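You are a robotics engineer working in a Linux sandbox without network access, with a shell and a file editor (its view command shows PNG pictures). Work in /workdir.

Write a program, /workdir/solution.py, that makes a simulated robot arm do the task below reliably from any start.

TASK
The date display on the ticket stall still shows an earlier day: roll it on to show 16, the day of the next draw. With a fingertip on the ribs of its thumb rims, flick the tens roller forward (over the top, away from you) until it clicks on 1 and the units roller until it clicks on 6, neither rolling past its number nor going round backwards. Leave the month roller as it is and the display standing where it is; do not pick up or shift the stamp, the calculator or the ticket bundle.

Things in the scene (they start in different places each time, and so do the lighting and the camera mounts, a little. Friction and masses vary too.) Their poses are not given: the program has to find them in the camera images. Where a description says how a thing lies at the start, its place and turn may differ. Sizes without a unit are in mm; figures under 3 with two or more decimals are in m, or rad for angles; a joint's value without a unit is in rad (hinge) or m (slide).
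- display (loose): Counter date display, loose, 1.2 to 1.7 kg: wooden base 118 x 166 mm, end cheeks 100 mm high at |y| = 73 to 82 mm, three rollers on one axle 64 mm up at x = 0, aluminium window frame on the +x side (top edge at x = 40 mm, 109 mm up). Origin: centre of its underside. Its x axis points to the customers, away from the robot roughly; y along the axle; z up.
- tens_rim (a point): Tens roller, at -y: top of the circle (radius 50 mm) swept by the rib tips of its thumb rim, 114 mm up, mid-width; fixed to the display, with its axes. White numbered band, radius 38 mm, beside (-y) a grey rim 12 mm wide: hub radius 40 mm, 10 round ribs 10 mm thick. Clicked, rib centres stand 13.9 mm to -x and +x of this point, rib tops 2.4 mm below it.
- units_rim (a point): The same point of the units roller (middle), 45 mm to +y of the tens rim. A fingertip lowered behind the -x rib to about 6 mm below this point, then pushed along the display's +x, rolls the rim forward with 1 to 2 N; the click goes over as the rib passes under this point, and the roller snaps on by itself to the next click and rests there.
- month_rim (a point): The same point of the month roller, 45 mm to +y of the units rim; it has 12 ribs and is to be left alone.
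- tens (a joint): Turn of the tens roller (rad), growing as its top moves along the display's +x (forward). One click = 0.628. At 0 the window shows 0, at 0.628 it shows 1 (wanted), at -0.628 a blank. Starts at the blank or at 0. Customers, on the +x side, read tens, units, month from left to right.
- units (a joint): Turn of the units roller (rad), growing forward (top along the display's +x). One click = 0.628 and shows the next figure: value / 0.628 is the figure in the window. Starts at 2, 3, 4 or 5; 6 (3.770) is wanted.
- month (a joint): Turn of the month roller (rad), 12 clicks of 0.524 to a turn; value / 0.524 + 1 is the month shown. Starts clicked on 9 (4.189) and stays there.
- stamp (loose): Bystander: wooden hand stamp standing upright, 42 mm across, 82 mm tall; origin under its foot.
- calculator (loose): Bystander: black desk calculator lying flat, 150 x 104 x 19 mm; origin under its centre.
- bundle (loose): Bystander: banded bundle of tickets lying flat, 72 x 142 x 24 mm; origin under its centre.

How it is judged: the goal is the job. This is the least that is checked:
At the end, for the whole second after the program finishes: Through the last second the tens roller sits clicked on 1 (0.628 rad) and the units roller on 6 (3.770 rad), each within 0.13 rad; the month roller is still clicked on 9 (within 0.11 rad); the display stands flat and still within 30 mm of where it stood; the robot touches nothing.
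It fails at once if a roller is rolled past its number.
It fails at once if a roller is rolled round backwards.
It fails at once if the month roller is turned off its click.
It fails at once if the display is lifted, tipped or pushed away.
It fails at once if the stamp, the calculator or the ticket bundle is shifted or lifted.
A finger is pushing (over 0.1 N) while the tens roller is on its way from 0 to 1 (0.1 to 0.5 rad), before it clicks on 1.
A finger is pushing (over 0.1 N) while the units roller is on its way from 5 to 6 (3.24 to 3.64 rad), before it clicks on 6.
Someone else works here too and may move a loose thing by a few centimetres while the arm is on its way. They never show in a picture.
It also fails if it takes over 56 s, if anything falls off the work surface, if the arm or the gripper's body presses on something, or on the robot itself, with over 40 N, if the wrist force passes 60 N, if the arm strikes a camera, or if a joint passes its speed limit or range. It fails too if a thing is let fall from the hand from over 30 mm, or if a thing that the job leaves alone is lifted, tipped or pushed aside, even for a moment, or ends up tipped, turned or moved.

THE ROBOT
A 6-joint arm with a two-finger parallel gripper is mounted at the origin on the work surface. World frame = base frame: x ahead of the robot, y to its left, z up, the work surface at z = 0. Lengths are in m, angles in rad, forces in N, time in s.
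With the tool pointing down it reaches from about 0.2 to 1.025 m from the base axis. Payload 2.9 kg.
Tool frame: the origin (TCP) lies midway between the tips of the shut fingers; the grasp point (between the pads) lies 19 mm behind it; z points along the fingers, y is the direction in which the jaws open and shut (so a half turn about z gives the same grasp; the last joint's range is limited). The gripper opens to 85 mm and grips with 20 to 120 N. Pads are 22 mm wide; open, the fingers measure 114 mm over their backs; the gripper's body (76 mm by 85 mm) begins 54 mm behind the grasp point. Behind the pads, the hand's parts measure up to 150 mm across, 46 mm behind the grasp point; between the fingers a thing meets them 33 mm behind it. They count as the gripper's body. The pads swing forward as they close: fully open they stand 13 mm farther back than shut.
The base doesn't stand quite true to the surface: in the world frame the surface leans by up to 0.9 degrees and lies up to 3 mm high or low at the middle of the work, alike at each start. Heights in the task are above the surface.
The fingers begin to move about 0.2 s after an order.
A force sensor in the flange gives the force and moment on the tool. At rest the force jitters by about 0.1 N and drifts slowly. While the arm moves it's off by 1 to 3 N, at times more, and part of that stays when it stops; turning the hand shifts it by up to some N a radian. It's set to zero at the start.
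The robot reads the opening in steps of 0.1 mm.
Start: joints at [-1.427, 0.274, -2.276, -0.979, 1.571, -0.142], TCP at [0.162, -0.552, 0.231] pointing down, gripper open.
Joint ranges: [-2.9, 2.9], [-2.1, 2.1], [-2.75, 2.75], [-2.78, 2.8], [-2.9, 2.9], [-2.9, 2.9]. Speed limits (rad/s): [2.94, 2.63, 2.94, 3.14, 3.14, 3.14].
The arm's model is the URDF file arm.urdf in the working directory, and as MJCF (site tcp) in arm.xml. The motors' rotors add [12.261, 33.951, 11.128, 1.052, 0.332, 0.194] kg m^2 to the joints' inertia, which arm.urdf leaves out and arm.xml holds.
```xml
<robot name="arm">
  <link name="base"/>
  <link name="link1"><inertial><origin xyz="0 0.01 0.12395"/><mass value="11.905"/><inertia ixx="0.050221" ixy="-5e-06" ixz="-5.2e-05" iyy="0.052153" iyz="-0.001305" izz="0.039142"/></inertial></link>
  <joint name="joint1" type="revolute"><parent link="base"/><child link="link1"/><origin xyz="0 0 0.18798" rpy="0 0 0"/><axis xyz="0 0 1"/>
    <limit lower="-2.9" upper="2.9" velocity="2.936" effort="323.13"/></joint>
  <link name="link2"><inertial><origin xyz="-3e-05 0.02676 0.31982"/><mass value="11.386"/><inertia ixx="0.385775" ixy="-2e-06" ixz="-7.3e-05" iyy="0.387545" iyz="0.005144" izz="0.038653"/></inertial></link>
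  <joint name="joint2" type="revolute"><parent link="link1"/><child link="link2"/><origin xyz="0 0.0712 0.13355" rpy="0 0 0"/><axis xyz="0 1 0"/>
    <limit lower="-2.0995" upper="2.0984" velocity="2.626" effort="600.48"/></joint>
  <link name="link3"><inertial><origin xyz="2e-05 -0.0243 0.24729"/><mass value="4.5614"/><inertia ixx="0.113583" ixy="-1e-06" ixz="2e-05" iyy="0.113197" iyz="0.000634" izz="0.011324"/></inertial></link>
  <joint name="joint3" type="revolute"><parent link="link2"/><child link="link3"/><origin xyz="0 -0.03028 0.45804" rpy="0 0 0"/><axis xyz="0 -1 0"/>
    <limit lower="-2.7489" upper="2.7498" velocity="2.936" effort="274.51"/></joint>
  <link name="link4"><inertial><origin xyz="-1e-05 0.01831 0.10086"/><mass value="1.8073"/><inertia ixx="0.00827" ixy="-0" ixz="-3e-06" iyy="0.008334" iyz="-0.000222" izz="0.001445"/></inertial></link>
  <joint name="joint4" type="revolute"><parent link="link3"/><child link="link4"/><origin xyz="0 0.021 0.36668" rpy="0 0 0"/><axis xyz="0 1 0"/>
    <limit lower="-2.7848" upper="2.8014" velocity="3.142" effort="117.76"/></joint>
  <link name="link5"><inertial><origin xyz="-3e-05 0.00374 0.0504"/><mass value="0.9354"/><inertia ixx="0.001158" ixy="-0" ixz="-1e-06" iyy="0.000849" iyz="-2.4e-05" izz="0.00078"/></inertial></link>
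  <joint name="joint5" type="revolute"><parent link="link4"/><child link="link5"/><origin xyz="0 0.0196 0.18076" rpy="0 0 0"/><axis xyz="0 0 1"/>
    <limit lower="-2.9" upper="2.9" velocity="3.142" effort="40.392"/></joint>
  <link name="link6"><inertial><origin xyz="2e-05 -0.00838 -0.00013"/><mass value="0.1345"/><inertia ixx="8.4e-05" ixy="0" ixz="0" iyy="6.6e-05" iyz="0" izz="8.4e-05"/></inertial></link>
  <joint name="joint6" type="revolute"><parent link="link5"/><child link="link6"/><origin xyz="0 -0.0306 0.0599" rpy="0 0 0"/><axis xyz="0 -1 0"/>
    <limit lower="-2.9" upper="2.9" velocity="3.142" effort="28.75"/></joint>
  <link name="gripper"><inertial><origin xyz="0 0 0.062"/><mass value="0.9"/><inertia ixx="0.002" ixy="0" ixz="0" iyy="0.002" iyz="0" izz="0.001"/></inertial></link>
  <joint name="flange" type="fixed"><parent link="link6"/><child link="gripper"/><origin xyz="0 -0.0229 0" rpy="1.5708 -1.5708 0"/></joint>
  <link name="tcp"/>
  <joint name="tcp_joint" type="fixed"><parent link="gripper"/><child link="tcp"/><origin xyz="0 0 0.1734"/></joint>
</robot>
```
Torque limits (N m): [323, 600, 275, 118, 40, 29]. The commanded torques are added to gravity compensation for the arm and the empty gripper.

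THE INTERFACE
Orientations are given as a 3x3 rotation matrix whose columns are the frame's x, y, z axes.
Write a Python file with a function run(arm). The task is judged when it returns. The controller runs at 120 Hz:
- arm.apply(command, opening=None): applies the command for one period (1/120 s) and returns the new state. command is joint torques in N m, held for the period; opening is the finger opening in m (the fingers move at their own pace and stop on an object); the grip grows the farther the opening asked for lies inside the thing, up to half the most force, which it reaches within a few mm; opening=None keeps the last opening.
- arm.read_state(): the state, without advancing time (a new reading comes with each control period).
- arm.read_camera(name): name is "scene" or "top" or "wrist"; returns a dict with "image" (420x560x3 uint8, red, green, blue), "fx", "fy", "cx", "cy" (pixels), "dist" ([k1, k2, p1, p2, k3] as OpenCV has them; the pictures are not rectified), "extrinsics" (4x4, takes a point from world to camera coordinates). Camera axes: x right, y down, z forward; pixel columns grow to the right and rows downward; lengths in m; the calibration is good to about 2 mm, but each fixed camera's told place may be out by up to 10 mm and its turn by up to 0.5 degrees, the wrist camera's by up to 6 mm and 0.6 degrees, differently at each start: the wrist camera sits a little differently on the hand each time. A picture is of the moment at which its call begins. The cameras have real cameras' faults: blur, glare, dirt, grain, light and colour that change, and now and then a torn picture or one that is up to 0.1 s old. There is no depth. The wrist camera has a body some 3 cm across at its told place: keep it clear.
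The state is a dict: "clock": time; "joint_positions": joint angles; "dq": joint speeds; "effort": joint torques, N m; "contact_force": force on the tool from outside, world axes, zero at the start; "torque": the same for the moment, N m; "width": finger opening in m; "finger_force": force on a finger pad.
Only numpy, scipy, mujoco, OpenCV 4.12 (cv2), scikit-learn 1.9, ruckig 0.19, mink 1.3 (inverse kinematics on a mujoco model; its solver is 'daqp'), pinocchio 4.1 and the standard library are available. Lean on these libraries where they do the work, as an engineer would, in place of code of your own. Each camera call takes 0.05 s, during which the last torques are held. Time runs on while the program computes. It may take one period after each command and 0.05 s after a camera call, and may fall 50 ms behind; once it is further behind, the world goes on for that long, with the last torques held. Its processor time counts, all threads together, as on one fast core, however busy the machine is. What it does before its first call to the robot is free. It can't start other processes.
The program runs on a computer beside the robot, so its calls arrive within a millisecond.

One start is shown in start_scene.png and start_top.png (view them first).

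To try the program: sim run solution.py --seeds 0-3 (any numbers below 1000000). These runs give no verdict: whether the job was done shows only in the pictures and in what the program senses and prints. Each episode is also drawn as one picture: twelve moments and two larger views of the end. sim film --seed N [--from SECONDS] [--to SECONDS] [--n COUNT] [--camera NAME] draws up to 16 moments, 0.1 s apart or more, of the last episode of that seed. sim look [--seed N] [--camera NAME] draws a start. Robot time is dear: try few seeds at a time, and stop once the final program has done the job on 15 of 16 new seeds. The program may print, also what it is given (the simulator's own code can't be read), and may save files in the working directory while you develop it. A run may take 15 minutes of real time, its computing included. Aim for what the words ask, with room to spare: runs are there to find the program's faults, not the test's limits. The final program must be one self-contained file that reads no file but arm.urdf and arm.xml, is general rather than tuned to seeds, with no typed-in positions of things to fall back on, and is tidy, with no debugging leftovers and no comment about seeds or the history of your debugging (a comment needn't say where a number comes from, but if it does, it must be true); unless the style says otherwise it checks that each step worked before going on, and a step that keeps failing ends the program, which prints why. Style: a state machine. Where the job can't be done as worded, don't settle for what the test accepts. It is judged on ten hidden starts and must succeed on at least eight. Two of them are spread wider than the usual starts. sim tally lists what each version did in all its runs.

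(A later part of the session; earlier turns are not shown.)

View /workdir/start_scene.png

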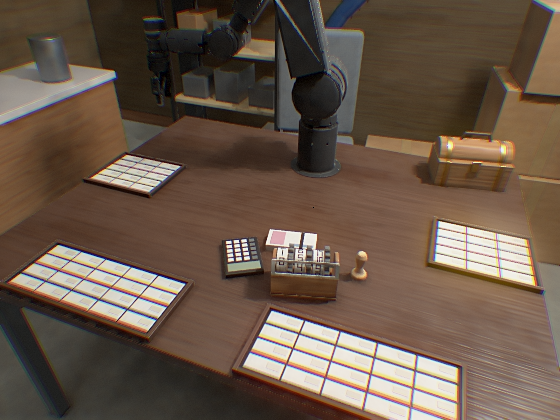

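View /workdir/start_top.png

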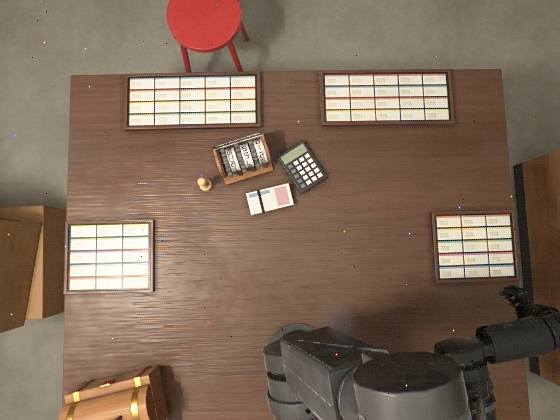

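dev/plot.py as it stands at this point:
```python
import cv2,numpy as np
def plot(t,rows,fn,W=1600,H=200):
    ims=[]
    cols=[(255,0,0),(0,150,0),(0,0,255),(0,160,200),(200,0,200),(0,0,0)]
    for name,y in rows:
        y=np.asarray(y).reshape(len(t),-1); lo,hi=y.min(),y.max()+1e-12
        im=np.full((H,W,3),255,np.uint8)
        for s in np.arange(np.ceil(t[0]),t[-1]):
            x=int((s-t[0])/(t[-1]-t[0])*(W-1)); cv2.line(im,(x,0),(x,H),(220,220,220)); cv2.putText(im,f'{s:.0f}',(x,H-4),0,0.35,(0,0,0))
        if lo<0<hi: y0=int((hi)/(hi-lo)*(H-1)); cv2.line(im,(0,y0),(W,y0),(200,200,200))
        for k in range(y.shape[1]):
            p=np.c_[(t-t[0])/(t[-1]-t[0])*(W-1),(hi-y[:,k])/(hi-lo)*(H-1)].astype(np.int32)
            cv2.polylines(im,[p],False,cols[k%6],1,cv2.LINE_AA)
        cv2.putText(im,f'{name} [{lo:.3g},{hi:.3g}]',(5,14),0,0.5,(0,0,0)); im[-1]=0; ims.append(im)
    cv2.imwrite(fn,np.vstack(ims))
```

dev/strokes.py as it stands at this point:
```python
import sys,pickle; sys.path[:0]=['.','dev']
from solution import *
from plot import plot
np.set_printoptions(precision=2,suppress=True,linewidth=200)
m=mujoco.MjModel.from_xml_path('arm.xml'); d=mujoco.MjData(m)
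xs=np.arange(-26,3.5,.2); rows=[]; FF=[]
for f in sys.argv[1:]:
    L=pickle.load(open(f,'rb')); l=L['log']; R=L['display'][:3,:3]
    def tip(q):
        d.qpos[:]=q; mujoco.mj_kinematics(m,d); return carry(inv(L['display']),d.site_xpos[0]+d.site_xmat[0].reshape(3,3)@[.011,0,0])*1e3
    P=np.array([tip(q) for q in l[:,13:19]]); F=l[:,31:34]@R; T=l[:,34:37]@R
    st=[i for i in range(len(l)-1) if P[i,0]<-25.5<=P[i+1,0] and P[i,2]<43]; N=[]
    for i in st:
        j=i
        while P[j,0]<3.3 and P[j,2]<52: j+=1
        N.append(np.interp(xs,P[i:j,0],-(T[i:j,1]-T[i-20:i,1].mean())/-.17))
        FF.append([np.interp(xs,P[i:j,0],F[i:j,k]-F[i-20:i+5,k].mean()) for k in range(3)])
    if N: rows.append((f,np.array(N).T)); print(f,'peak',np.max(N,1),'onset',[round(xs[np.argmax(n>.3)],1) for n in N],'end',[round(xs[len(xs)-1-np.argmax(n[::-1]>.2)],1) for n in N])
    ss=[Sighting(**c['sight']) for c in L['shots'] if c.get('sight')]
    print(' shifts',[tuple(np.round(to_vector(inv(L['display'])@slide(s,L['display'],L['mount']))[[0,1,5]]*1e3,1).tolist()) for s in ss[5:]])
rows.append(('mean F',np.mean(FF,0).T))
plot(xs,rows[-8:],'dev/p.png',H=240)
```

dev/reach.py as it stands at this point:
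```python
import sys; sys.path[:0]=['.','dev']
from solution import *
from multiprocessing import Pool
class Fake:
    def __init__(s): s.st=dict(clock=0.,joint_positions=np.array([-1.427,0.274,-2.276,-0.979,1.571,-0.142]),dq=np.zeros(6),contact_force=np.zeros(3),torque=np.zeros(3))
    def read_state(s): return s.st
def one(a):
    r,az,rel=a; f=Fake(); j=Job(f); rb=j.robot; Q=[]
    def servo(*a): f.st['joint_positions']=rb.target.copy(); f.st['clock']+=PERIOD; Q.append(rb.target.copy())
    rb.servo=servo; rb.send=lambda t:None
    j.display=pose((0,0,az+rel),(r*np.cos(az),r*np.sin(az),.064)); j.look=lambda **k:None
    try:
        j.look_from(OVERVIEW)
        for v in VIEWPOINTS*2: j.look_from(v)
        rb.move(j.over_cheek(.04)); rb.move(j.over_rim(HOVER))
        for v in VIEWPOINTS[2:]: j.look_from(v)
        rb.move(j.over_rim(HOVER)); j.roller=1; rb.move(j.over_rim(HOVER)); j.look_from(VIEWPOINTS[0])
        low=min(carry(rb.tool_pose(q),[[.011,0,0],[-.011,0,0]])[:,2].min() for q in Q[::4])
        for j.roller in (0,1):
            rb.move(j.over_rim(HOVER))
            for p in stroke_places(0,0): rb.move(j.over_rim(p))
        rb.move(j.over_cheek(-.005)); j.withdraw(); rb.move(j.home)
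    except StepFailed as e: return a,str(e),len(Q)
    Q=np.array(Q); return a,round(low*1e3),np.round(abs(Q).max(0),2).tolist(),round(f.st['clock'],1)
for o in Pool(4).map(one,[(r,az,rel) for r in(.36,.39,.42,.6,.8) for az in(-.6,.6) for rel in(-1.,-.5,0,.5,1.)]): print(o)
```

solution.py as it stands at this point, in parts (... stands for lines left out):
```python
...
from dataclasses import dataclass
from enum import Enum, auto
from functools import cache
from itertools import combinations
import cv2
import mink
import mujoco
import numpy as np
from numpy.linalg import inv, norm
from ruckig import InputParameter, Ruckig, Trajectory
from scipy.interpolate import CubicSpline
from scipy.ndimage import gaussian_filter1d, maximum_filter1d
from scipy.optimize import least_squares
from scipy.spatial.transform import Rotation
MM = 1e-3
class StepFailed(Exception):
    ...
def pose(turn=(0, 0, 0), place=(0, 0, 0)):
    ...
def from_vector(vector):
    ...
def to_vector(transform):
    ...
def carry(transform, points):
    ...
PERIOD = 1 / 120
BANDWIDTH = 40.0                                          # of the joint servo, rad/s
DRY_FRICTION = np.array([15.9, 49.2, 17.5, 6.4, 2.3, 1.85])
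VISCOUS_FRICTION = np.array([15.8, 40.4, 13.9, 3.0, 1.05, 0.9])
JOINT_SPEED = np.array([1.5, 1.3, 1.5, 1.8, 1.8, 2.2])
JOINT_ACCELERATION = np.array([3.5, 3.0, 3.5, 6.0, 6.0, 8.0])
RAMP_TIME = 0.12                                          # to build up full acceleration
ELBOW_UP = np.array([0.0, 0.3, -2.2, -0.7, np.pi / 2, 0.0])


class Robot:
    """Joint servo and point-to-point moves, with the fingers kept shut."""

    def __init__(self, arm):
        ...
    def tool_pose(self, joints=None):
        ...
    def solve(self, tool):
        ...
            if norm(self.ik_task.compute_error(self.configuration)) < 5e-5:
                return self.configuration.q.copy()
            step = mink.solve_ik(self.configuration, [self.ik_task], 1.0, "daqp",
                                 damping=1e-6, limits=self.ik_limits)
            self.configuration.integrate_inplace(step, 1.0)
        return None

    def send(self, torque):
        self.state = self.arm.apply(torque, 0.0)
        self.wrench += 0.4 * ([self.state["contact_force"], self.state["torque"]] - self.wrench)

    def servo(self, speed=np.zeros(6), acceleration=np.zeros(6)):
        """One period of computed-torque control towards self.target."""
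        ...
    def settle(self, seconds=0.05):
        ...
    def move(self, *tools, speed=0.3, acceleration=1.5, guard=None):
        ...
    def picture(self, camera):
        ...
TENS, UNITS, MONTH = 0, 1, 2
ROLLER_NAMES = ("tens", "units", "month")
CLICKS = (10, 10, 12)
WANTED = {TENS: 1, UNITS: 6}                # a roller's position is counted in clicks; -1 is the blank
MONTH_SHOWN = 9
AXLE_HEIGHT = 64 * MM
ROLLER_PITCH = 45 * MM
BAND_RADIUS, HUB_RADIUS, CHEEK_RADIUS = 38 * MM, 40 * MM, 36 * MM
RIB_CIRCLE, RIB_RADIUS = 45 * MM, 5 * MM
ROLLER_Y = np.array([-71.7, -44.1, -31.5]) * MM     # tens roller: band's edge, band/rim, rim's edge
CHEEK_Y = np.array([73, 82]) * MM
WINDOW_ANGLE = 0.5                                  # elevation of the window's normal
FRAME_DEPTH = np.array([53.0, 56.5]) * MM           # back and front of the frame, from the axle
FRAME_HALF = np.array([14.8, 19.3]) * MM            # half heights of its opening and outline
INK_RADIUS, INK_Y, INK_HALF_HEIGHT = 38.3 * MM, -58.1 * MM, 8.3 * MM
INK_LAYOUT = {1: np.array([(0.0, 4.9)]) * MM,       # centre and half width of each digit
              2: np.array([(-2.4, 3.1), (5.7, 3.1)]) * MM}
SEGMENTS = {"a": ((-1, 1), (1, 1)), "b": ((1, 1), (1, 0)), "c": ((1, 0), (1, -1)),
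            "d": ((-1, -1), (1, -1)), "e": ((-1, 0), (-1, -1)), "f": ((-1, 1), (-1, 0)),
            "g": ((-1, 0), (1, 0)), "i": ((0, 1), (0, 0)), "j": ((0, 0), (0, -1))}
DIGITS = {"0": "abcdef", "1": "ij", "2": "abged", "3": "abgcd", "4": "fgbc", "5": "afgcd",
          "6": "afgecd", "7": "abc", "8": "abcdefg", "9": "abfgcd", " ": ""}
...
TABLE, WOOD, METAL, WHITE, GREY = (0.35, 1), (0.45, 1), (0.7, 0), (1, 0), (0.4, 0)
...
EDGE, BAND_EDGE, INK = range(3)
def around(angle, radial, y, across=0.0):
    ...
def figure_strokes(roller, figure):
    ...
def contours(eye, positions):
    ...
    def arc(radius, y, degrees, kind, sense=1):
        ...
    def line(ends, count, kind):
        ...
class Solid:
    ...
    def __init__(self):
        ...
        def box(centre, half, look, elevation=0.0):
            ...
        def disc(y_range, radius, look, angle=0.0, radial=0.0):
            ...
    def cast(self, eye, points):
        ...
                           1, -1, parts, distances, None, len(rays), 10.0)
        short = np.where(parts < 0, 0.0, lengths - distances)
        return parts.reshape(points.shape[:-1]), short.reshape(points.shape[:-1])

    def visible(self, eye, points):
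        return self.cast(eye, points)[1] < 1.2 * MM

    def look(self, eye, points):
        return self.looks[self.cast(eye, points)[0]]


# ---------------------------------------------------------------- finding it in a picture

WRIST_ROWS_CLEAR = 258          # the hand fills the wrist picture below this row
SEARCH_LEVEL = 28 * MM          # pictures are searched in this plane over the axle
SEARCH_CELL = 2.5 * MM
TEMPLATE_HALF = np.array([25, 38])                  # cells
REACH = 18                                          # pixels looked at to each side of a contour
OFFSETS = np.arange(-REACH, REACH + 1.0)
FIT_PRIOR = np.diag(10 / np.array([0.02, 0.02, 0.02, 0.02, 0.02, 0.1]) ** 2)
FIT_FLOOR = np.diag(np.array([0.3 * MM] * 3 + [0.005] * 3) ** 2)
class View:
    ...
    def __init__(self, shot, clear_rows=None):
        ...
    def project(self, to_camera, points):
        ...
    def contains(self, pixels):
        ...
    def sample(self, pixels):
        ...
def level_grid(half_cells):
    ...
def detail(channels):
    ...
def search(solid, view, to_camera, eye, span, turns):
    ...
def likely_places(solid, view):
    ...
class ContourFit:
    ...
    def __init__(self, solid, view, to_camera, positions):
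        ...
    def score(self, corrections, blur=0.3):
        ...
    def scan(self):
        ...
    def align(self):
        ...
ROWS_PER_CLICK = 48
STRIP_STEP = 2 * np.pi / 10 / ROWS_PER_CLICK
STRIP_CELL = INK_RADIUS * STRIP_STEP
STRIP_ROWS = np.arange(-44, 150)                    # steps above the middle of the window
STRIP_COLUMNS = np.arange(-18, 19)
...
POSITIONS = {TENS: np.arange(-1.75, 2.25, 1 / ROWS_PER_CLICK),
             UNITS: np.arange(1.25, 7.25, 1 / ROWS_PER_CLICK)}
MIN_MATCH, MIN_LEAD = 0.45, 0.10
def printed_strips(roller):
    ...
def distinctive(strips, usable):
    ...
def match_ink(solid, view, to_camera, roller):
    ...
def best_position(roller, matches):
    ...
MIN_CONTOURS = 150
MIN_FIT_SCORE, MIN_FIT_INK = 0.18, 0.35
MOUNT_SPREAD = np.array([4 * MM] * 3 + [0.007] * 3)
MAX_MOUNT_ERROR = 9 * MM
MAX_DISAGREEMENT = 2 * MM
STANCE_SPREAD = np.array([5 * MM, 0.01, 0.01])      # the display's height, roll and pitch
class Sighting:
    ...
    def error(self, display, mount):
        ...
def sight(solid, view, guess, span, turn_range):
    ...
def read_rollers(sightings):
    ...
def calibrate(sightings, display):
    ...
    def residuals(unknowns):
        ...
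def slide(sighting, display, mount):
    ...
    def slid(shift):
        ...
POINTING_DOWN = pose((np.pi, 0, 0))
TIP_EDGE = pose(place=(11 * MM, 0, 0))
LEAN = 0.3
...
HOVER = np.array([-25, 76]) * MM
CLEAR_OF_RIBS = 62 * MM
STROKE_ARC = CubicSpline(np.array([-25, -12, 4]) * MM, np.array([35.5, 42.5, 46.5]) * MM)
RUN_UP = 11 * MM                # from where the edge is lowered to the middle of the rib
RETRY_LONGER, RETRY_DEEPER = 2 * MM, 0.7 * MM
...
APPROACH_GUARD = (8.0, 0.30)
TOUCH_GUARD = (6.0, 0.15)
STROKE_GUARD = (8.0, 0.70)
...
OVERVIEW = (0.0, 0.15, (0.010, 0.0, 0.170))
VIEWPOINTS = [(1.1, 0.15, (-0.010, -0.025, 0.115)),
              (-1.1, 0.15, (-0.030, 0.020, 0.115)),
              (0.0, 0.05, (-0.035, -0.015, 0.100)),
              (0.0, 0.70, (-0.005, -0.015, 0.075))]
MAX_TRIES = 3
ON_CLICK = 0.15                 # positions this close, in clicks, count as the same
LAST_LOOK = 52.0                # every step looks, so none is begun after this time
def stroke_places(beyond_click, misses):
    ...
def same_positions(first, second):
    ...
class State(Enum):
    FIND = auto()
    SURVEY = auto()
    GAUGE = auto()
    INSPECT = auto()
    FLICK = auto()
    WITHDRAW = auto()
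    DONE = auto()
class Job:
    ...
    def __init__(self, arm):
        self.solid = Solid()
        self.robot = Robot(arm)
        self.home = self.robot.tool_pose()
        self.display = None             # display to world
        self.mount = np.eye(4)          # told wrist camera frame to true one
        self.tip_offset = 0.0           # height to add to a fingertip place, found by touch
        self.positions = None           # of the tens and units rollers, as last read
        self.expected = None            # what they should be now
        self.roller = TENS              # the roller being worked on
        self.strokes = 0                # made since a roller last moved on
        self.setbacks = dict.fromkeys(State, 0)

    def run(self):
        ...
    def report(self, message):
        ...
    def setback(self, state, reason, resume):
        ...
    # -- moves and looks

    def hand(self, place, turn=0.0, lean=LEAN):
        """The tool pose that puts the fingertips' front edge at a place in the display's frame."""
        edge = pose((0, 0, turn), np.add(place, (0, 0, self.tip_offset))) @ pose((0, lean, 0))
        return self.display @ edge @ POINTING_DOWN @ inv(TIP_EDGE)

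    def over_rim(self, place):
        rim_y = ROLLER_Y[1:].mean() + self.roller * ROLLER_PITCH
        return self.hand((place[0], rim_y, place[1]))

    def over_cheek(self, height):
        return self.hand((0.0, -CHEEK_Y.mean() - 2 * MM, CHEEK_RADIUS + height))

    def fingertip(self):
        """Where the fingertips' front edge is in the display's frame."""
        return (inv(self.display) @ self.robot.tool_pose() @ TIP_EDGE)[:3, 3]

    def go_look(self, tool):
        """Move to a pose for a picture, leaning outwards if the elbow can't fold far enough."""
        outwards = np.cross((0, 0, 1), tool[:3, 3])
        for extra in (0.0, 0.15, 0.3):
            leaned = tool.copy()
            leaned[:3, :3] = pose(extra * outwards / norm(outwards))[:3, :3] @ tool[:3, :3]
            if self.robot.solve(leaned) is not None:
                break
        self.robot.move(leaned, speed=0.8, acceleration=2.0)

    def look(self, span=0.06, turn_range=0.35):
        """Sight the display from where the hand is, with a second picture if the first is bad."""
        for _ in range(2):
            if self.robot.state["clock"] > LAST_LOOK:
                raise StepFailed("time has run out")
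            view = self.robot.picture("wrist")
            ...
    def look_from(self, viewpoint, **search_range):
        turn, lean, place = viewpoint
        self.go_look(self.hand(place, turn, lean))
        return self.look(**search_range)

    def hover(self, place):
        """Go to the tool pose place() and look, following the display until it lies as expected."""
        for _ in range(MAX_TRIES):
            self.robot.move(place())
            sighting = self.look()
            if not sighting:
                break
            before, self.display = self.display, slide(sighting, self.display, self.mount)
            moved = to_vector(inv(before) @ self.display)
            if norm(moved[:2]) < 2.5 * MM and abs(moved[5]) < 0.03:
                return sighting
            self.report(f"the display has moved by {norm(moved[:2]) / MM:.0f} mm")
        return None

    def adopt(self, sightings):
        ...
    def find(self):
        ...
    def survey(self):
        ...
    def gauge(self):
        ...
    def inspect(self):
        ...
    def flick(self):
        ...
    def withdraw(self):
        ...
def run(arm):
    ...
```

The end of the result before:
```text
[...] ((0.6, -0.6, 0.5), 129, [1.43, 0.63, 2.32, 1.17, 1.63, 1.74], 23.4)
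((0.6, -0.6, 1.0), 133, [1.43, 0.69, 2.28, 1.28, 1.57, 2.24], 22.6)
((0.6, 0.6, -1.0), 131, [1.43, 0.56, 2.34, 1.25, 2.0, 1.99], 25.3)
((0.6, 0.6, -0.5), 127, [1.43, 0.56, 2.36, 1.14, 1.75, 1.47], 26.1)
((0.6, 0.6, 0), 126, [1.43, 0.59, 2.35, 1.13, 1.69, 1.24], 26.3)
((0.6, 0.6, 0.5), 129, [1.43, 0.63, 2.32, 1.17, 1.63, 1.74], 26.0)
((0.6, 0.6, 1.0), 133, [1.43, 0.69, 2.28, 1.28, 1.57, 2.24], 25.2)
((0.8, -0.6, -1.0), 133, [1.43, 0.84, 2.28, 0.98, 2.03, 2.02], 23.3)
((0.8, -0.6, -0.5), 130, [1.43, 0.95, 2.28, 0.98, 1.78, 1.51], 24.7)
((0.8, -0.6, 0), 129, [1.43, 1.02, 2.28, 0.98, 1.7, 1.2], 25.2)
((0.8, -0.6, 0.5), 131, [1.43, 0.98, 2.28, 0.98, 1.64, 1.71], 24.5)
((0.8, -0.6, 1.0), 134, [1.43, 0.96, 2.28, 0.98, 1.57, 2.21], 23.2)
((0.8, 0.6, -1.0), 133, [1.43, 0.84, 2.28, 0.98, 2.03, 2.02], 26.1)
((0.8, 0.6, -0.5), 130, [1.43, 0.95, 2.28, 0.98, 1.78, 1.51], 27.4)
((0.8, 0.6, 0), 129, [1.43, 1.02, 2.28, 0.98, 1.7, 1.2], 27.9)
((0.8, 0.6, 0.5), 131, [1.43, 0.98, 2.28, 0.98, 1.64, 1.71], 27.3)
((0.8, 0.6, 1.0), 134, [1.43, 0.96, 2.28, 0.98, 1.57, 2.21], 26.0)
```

```bash
cd /workdir; python3 - <<'E'
s=open('solution.py').read()
def rep(a,b):
    global s
    assert s.count(a)==1,a
    s=s.replace(a,b)
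def between(a,b,new):
    global s
    i=s.index(a); j=s.index(b,i); s=s[:i]+new+s[j:]
rep("    def send(self, torque):",'''    def reaches(self, tool):
        """Whether the pose can be reached with some bend of the elbow to spare."""
        joints = self.solve(tool)
        return joints is not None and abs(joints[2]) < MAX_ELBOW_BEND

    def send(self, torque):''')
rep("ELBOW_UP =","MAX_ELBOW_BEND = 2.71\nELBOW_UP =")
rep('''        edge = pose((0, 0, turn), np.add(place, (0, 0, self.tip_offset))) @ pose((0, lean, 0))
        return self.display @ edge @ POINTING_DOWN @ inv(TIP_EDGE)
''','''        edge = self.display @ pose((0, 0, turn), np.add(place, (0, 0, self.tip_offset)))
        sideways = np.cross((0, 0, 1), self.display[:3, 3])
        outwards = pose(self.outward_lean * edge[:3, :3].T @ sideways / norm(sideways))
        return edge @ outwards @ pose((0, lean, 0)) @ POINTING_DOWN @ inv(TIP_EDGE)
''')
rep('''    def over_rim(self, place):
        rim_y = ROLLER_Y[1:].mean() + self.roller * ROLLER_PITCH
        return self.hand((place[0], rim_y, place[1]))
''','''    def over_rim(self, place, roller=None):
        rim_y = ROLLER_Y[1:].mean() + (self.roller if roller is None else roller) * ROLLER_PITCH
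        return self.hand((place[0], rim_y, place[1]))
''')
between("    def go_look(self","    def look(self",'''    def lean_to_reach(self, tools):
        """Near the base, lean the hand outwards just enough to reach the poses given by tools()."""
        for self.outward_lean in (0.0, 0.1, 0.2, 0.3, 0.4):
            if all(map(self.robot.reaches, tools())):
                return

    def working_poses(self):
        """The poses in contact with the display that come nearest to the robot's base."""
        start = stroke_places(0.0, 0)[0]
        return [self.over_cheek(0.0)] + [self.over_rim(start, roller) for roller in WANTED]

''')
rep("        self.go_look(self.hand(place, turn, lean))\n","        self.lean_to_reach(lambda: [self.hand(place, turn, lean)])\n        self.robot.move(self.hand(place, turn, lean), speed=0.8, acceleration=2.0)\n")
rep("            self.robot.move(place())\n","            self.lean_to_reach(self.working_poses)\n            self.robot.move(place())\n")
rep("        self.positions = None ","        self.outward_lean = 0.0         # added to the hand's lean, away from the robot's base\n        self.positions = None ")
open('solution.py','w').write(s)
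b=open('dev/reach.py').read()
b=b.replace("rb.move(j.over_cheek(.04));","j.lean_to_reach(j.working_poses); rb.move(j.over_cheek(.04));").replace("        rb.move(j.over_rim(HOVER)); j.roller=1","        j.lean_to_reach(j.working_poses); rb.move(j.over_rim(HOVER)); j.roller=1").replace("        for j.roller in","        j.lean_to_reach(j.working_poses)\n        for j.roller in").replace("return a,round(low","return a,j.outward_lean,round(low").replace("(.36,.39,.42,.6,.8) for az in(-.6,.6)","(.36,.39,.42,.46) for az in(.5,)")
open('dev/reach.py','w').write(b)
E
OMP_NUM_THREADS=1 python3 dev/reach.py
cat > dev/moved.py <<'E'
import sys,pickle,glob; sys.path[:0]=['.','dev']
from solution import *
from dataclasses import replace
rng=np.random.default_rng(0); bad=n=0; errs=[]
for f in sorted(glob.glob('dev/runs/00[01345]*')):
    L=pickle.load(open(f,'rb')); ss=[Sighting(**c['sight']) for c in L['shots'] if c.get('sight')][1:5]
    D,M=calibrate(ss,L['display'])
    print('one left out:',[np.round(to_vector(inv(D)@calibrate(c,D)[0])[:3]*1e3,1).tolist() for c in combinations(ss,3)])
    for mask in ([1,0,0,0],[1,1,0,0],[1,1,1,0],[0,1,0,0],[0,1,1,0],[0,0,1,0]):
        for a in np.arange(0,6.28,.785):
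            W=pose(place=(.015*np.cos(a),.015*np.sin(a),0))
            r=calibrate([replace(s,extrinsics=s.extrinsics@W) if m else s for s,m in zip(ss,mask)],D); n+=1
            if r: bad+=1; errs.append((mask,np.round(to_vector(inv(M)@r[1])[:3]*1e3,1).tolist()))
print('15 mm moves accepted',bad,'of',n,errs)
E
OMP_NUM_THREADS=1 python3 dev/moved.py
```

```text
((0.36, 0.5, -1.0), 0.3, 138, [1.43, 0.27, 2.69, 0.98, 1.9, 1.95], 23.7)
((0.36, 0.5, -0.5), 0.2, 137, [1.43, 0.27, 2.68, 0.98, 1.68, 1.43], 23.9)
((0.36, 0.5, 0), 0.1, 134, [1.43, 0.32, 2.7, 1.01, 1.64, 1.3], 24.6)
((0.36, 0.5, 0.5), 0.2, 138, [1.43, 0.36, 2.7, 1.03, 1.58, 1.81], 24.2)
((0.36, 0.5, 1.0), 0.3, 137, [1.43, 0.4, 2.7, 0.98, 1.57, 2.3], 24.5)
((0.39, 0.5, -1.0), 0.2, 137, [1.43, 0.3, 2.71, 1.05, 1.92, 1.95], 23.8)
((0.39, 0.5, -0.5), 0.1, 135, [1.43, 0.29, 2.71, 0.98, 1.69, 1.43], 24.5)
((0.39, 0.5, 0), 0.1, 134, [1.43, 0.34, 2.7, 1.07, 1.65, 1.3], 24.8)
((0.39, 0.5, 0.5), 0.1, 135, [1.43, 0.41, 2.69, 1.07, 1.6, 1.8], 24.7)
((0.39, 0.5, 1.0), 0.2, 138, [1.43, 0.45, 2.67, 1.15, 1.57, 2.3], 24.5)
((0.42, 0.5, -1.0), 0.2, 137, [1.43, 0.33, 2.69, 1.27, 1.94, 1.95], 23.8)
((0.42, 0.5, -0.5), 0.0, 130, [1.43, 0.36, 2.7, 1.16, 1.7, 1.43], 24.9)
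((0.42, 0.5, 0), 0.0, 130, [1.43, 0.4, 2.65, 1.13, 1.67, 1.29], 25.1)
((0.42, 0.5, 0.5), 0.0, 130, [1.43, 0.47, 2.7, 1.26, 1.61, 1.79], 25.3)
((0.42, 0.5, 1.0), 0.1, 136, [1.43, 0.5, 2.7, 1.36, 1.57, 2.29], 24.5)
((0.46, 0.5, -1.0), 0.0, 130, [1.43, 0.44, 2.71, 1.49, 1.95, 1.96], 24.7)
((0.46, 0.5, -0.5), 0.0, 130, [1.43, 0.39, 2.67, 1.31, 1.72, 1.43], 25.1)
((0.46, 0.5, 0), 0.0, 130, [1.43, 0.43, 2.65, 1.24, 1.69, 1.28], 25.4)
((0.46, 0.5, 0.5), 0.0, 126, [1.43, 0.5, 2.69, 1.41, 1.63, 1.79], 25.8)
((0.46, 0.5, 1.0), 0.0, 132, [1.43, 0.57, 2.65, 1.55, 1.57, 2.29], 25.1)
one left out: [[0.0, 0.1, -0.1], [0.0, -0.0, 0.3], [-0.3, 0.1, -0.0], [0.1, -0.1, -0.3]]
one left out: [[-0.1, -0.0, 0.4], [0.0, 0.0, 0.3], [-0.1, 0.1, -0.1], [0.2, -0.1, -0.2]]
one left out: [[-0.1, 0.0, -1.5], [0.1, 0.0, 0.2], [-0.1, 0.2, -0.2], [0.1, -0.2, -0.2]]
one left out: [[-0.1, 0.1, 1.6], [-0.0, -0.0, -0.1], [0.1, -0.3, 0.4], [0.4, 0.2, 0.0]]
one left out: [[-0.1, 0.0, -0.4], [-0.0, 0.0, 0.1], [0.1, 0.1, -0.0], [0.2, -0.0, -0.2]]
15 mm moves accepted 0 of 240 []
```

```bash
cd /workdir; cat > dev/strokes.py <<'E'
import sys,pickle; sys.path[:0]=['.','dev']
from solution import *
from plot import plot
np.set_printoptions(precision=1,suppress=True,linewidth=200)
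m=mujoco.MjModel.from_xml_path('arm.xml'); d=mujoco.MjData(m)
xs=np.arange(-25,3.5,.2); rows=[]
for f in sys.argv[1:]:
    L=pickle.load(open(f,'rb')); l=L['log']; R=L['display'][:3,:3]
    def tip(q):
        d.qpos[:]=q; mujoco.mj_kinematics(m,d); return carry(inv(L['display']),d.site_xpos[0]+d.site_xmat[0].reshape(3,3)@[.011,0,0])*1e3
    P=np.array([tip(q) for q in l[:,13:19]]); T=l[:,34:37]@R
    ends=[i for i in range(len(l)-1) if P[i,0]<2.5<=P[i+1,0] and P[i,2]<50 and P[i,1]>-60]; N=[]; dn=[]
    for j in ends:
        i=j
        while P[i-6,0]<P[i,0]-.05: i-=1
        N.append(np.interp(xs,P[i:j,0],(T[i:j,1]-T[i-8:i,1].mean())/.17,left=0,right=0))
        k=i
        while P[k,2]<70: k-=1
        dn.append(norm(T[k:i]-T[k],axis=1).max())
    W=[c for c in L['shots'] if c.get('sight')]
    g=to_vector(inv(W[0]['guess'])@W[0]['sight']['to_camera'])*1e3
    ss=[Sighting(**c['sight']) for c in W]; sh=np.array([to_vector(inv(L['display'])@slide(s,L['display'],L['mount']))[[0,1,5]]*1e3 for s in ss])
    lead=min(s.matches[r].max()-s.matches[r][abs(POSITIONS[r]-POSITIONS[r][s.matches[r].argmax()])>.2].max() for s in ss[5:] for r in(0,1))
    print(f[9:12],'top->wrist',g[[0,1,5]],'max shift',abs(sh[1:]).max(0),'missed',sum(c['wrist'] for c in L['shots'])-len(W),'minscore %.2f lead %.2f'%(min(s.score for s in ss),lead),'descent Nm %.2f'%max(dn),
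      'peak',np.max(N,1),'onset',np.array([xs[np.argmax(n>.3)] for n in N]),'end',np.array([xs[len(xs)-1-np.argmax(n[::-1]>.25)] for n in N]))
    rows.append((f,np.array(N).T))
plot(xs,rows[-8:],'dev/p.png',H=170)
E
cat solution.py dev/hook.py > dev/s.py; for s in 24 28 19 55; do sim run dev/s.py --seeds $s; done; python3 dev/strokes.py dev/runs/00[6-9]*
```

View /workdir/dev/p.png

```text
seed 24: ran (39.1 s, 2.75 s of it while the program computed)
  peaks (forces smoothed over 0.04 s; joint_speed as a share of its limit): {'wrist_N': 3.64, 'joint_speed': 0.7}
  printed:
      8.7 s  the middle of the axle is at [0.462 0.159 0.06 ]
     12.8 s  touched the cheek -1.1 mm from where it was seen
     13.5 s  tens at -0.98, units at 2.02
     17.3 s  tens at -0.00, units at 2.00
     21.2 s  tens at 1.00, units at 2.02
     25.4 s  tens at 1.00, units at 3.00
     29.2 s  tens at 1.00, units at 4.00
     33.0 s  tens at 1.00, units at 5.00
     36.8 s  tens at 1.00, units at 6.00
     37.8 s  done: the display shows 16
    dev/runs/006_314.pkl mount [-4.3 -4.6  0.9 -0.3 -2.5 -2.2] disp [ 461.9  158.5   59.9  -13.1  -10.  -186.2]
seed 24 drawn, picture: /workdir/pics/film_10_24.png
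1 run
seed 28: ran (56.47 s, 4.91 s of it while the program computed)
  peaks (forces smoothed over 0.04 s; joint_speed as a share of its limit): {'wrist_N': 3.93, 'joint_speed': 0.7}
  printed:
      8.2 s  the middle of the axle is at [0.554 0.063 0.061]
     12.3 s  touched the cheek -1.5 mm from where it was seen
     13.0 s  tens at -1.02, units at 3.56
     16.8 s  the display has moved by 15 mm
     21.2 s  tens at -1.00, units at 3.58
     25.1 s  the display has moved by 17 mm
     29.7 s  tens at -1.00, units at 3.58
     33.7 s  tens at -0.02, units at 3.58
     37.6 s  tens at 0.98, units at 3.58
     44.8 s  tens at 0.98, units at 3.79
     51.9 s  tens at 0.98, units at 3.79
     55.1 s  stopped in INSPECT: time has run out
    dev/runs/007_364.pkl mount [-2.5 -2.   2.5  7.2  1.   4.7] disp [ 582.7   53.3   61.5  -14.7   -5.  -167.4]
seed 28 drawn, picture: /workdir/pics/film_11_28.png
1 run
seed 19: ran (35.02 s, 2.33 s of it while the program computed)
  peaks (forces smoothed over 0.04 s; joint_speed as a share of its limit): {'wrist_N': 3.6, 'joint_speed': 0.7}
  printed:
      8.2 s  the middle of the axle is at [0.434 0.22  0.059]
     12.3 s  touched the cheek -1.2 mm from where it was seen
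     13.0 s  tens at -1.00, units at 3.00
     16.8 s  tens at -0.00, units at 3.00
     20.7 s  tens at 1.00, units at 3.00
     24.9 s  tens at 1.00, units at 4.00
     28.8 s  tens at 1.00, units at 5.00
     32.6 s  tens at 1.00, units at 6.00
     33.7 s  done: the display shows 16
    dev/runs/008_954.pkl mount [-2.7  2.5  1.1  5.3 -0.4  6.5] disp [ 433.7  219.5   59.1  -14.8   -8.2 -199.4]
seed 19 drawn, picture: /workdir/pics/film_12_19.png
1 run
seed 55: ran (43.62 s, 3.55 s of it while the program computed)
  peaks (forces smoothed over 0.04 s; joint_speed as a share of its limit): {'wrist_N': 3.54, 'joint_speed': 0.7}
  printed:
      8.0 s  the middle of the axle is at [ 0.59  -0.015  0.061]
     11.9 s  touched the cheek -0.0 mm from where it was seen
     12.6 s  tens at 0.02, units at 3.56
     16.5 s  tens at 1.02, units at 3.56
     23.5 s  tens at 1.04, units at 3.79
     30.3 s  tens at 1.04, units at 3.79
     33.7 s  tens at 1.02, units at 4.02
     37.5 s  tens at 1.04, units at 5.02
     41.4 s  tens at 1.04, units at 6.02
     42.3 s  done: the display shows 16
    dev/runs/009_54.pkl mount [-2.  -2.1 -4.7 -5.8  3.1  4. ] disp [ 590.3  -14.9   60.6  -15.7   -6.3 -805.5]
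seed 55 drawn, picture: /workdir/pics/film_13_55.png
1 run
006 top->wrist [ 10.5  -3.9 -59.4] max shift [0.4 0.6 5.7] missed 0 minscore 0.34 lead 0.22 descent Nm 0.07 peak [2.2 1.  1.2 1.9 2.1 2.5] onset [-20.  -19.8 -19.8 -19.8 -19.6 -19.4] end [-7.8 -5.8 -6.2 -6.4 -9.6 -5.8]
007 top->wrist [ 10.4  -6.5 -40.5] max shift [ 30.6   5.2 262.5] missed 0 minscore 0.29 lead 0.19 descent Nm 0.09 peak [2.1 2.1 0.7 0.2 0.3] onset [-21.2 -20.8  -1.8 -25.  -25. ] end [ 0.4 -5.4 -1.4  3.4 -4.6]
008 top->wrist [ -8.6  -6.9 -80.2] max shift [0.2 0.7 3.7] missed 0 minscore 0.37 lead 0.25 descent Nm 0.04 peak [2.3 2.4 1.8 2.5 1.7] onset [-19.6 -19.6 -19.8 -19.6 -20. ] end [-7.8 -5.6 -7.8 -7.  -7. ]
009 top->wrist [ 11.9   5.  -25.5] max shift [0.6 0.5 9.1] missed 0 minscore 0.27 lead 0.17 descent Nm 0.07 peak [2.1 0.7 0.2 0.2 2.2 1.9] onset [-19.8  -3.4 -25.  -25.  -20.  -19.8] end [-8.4 -3.   3.4  3.4 -6.8 -6.8]
```

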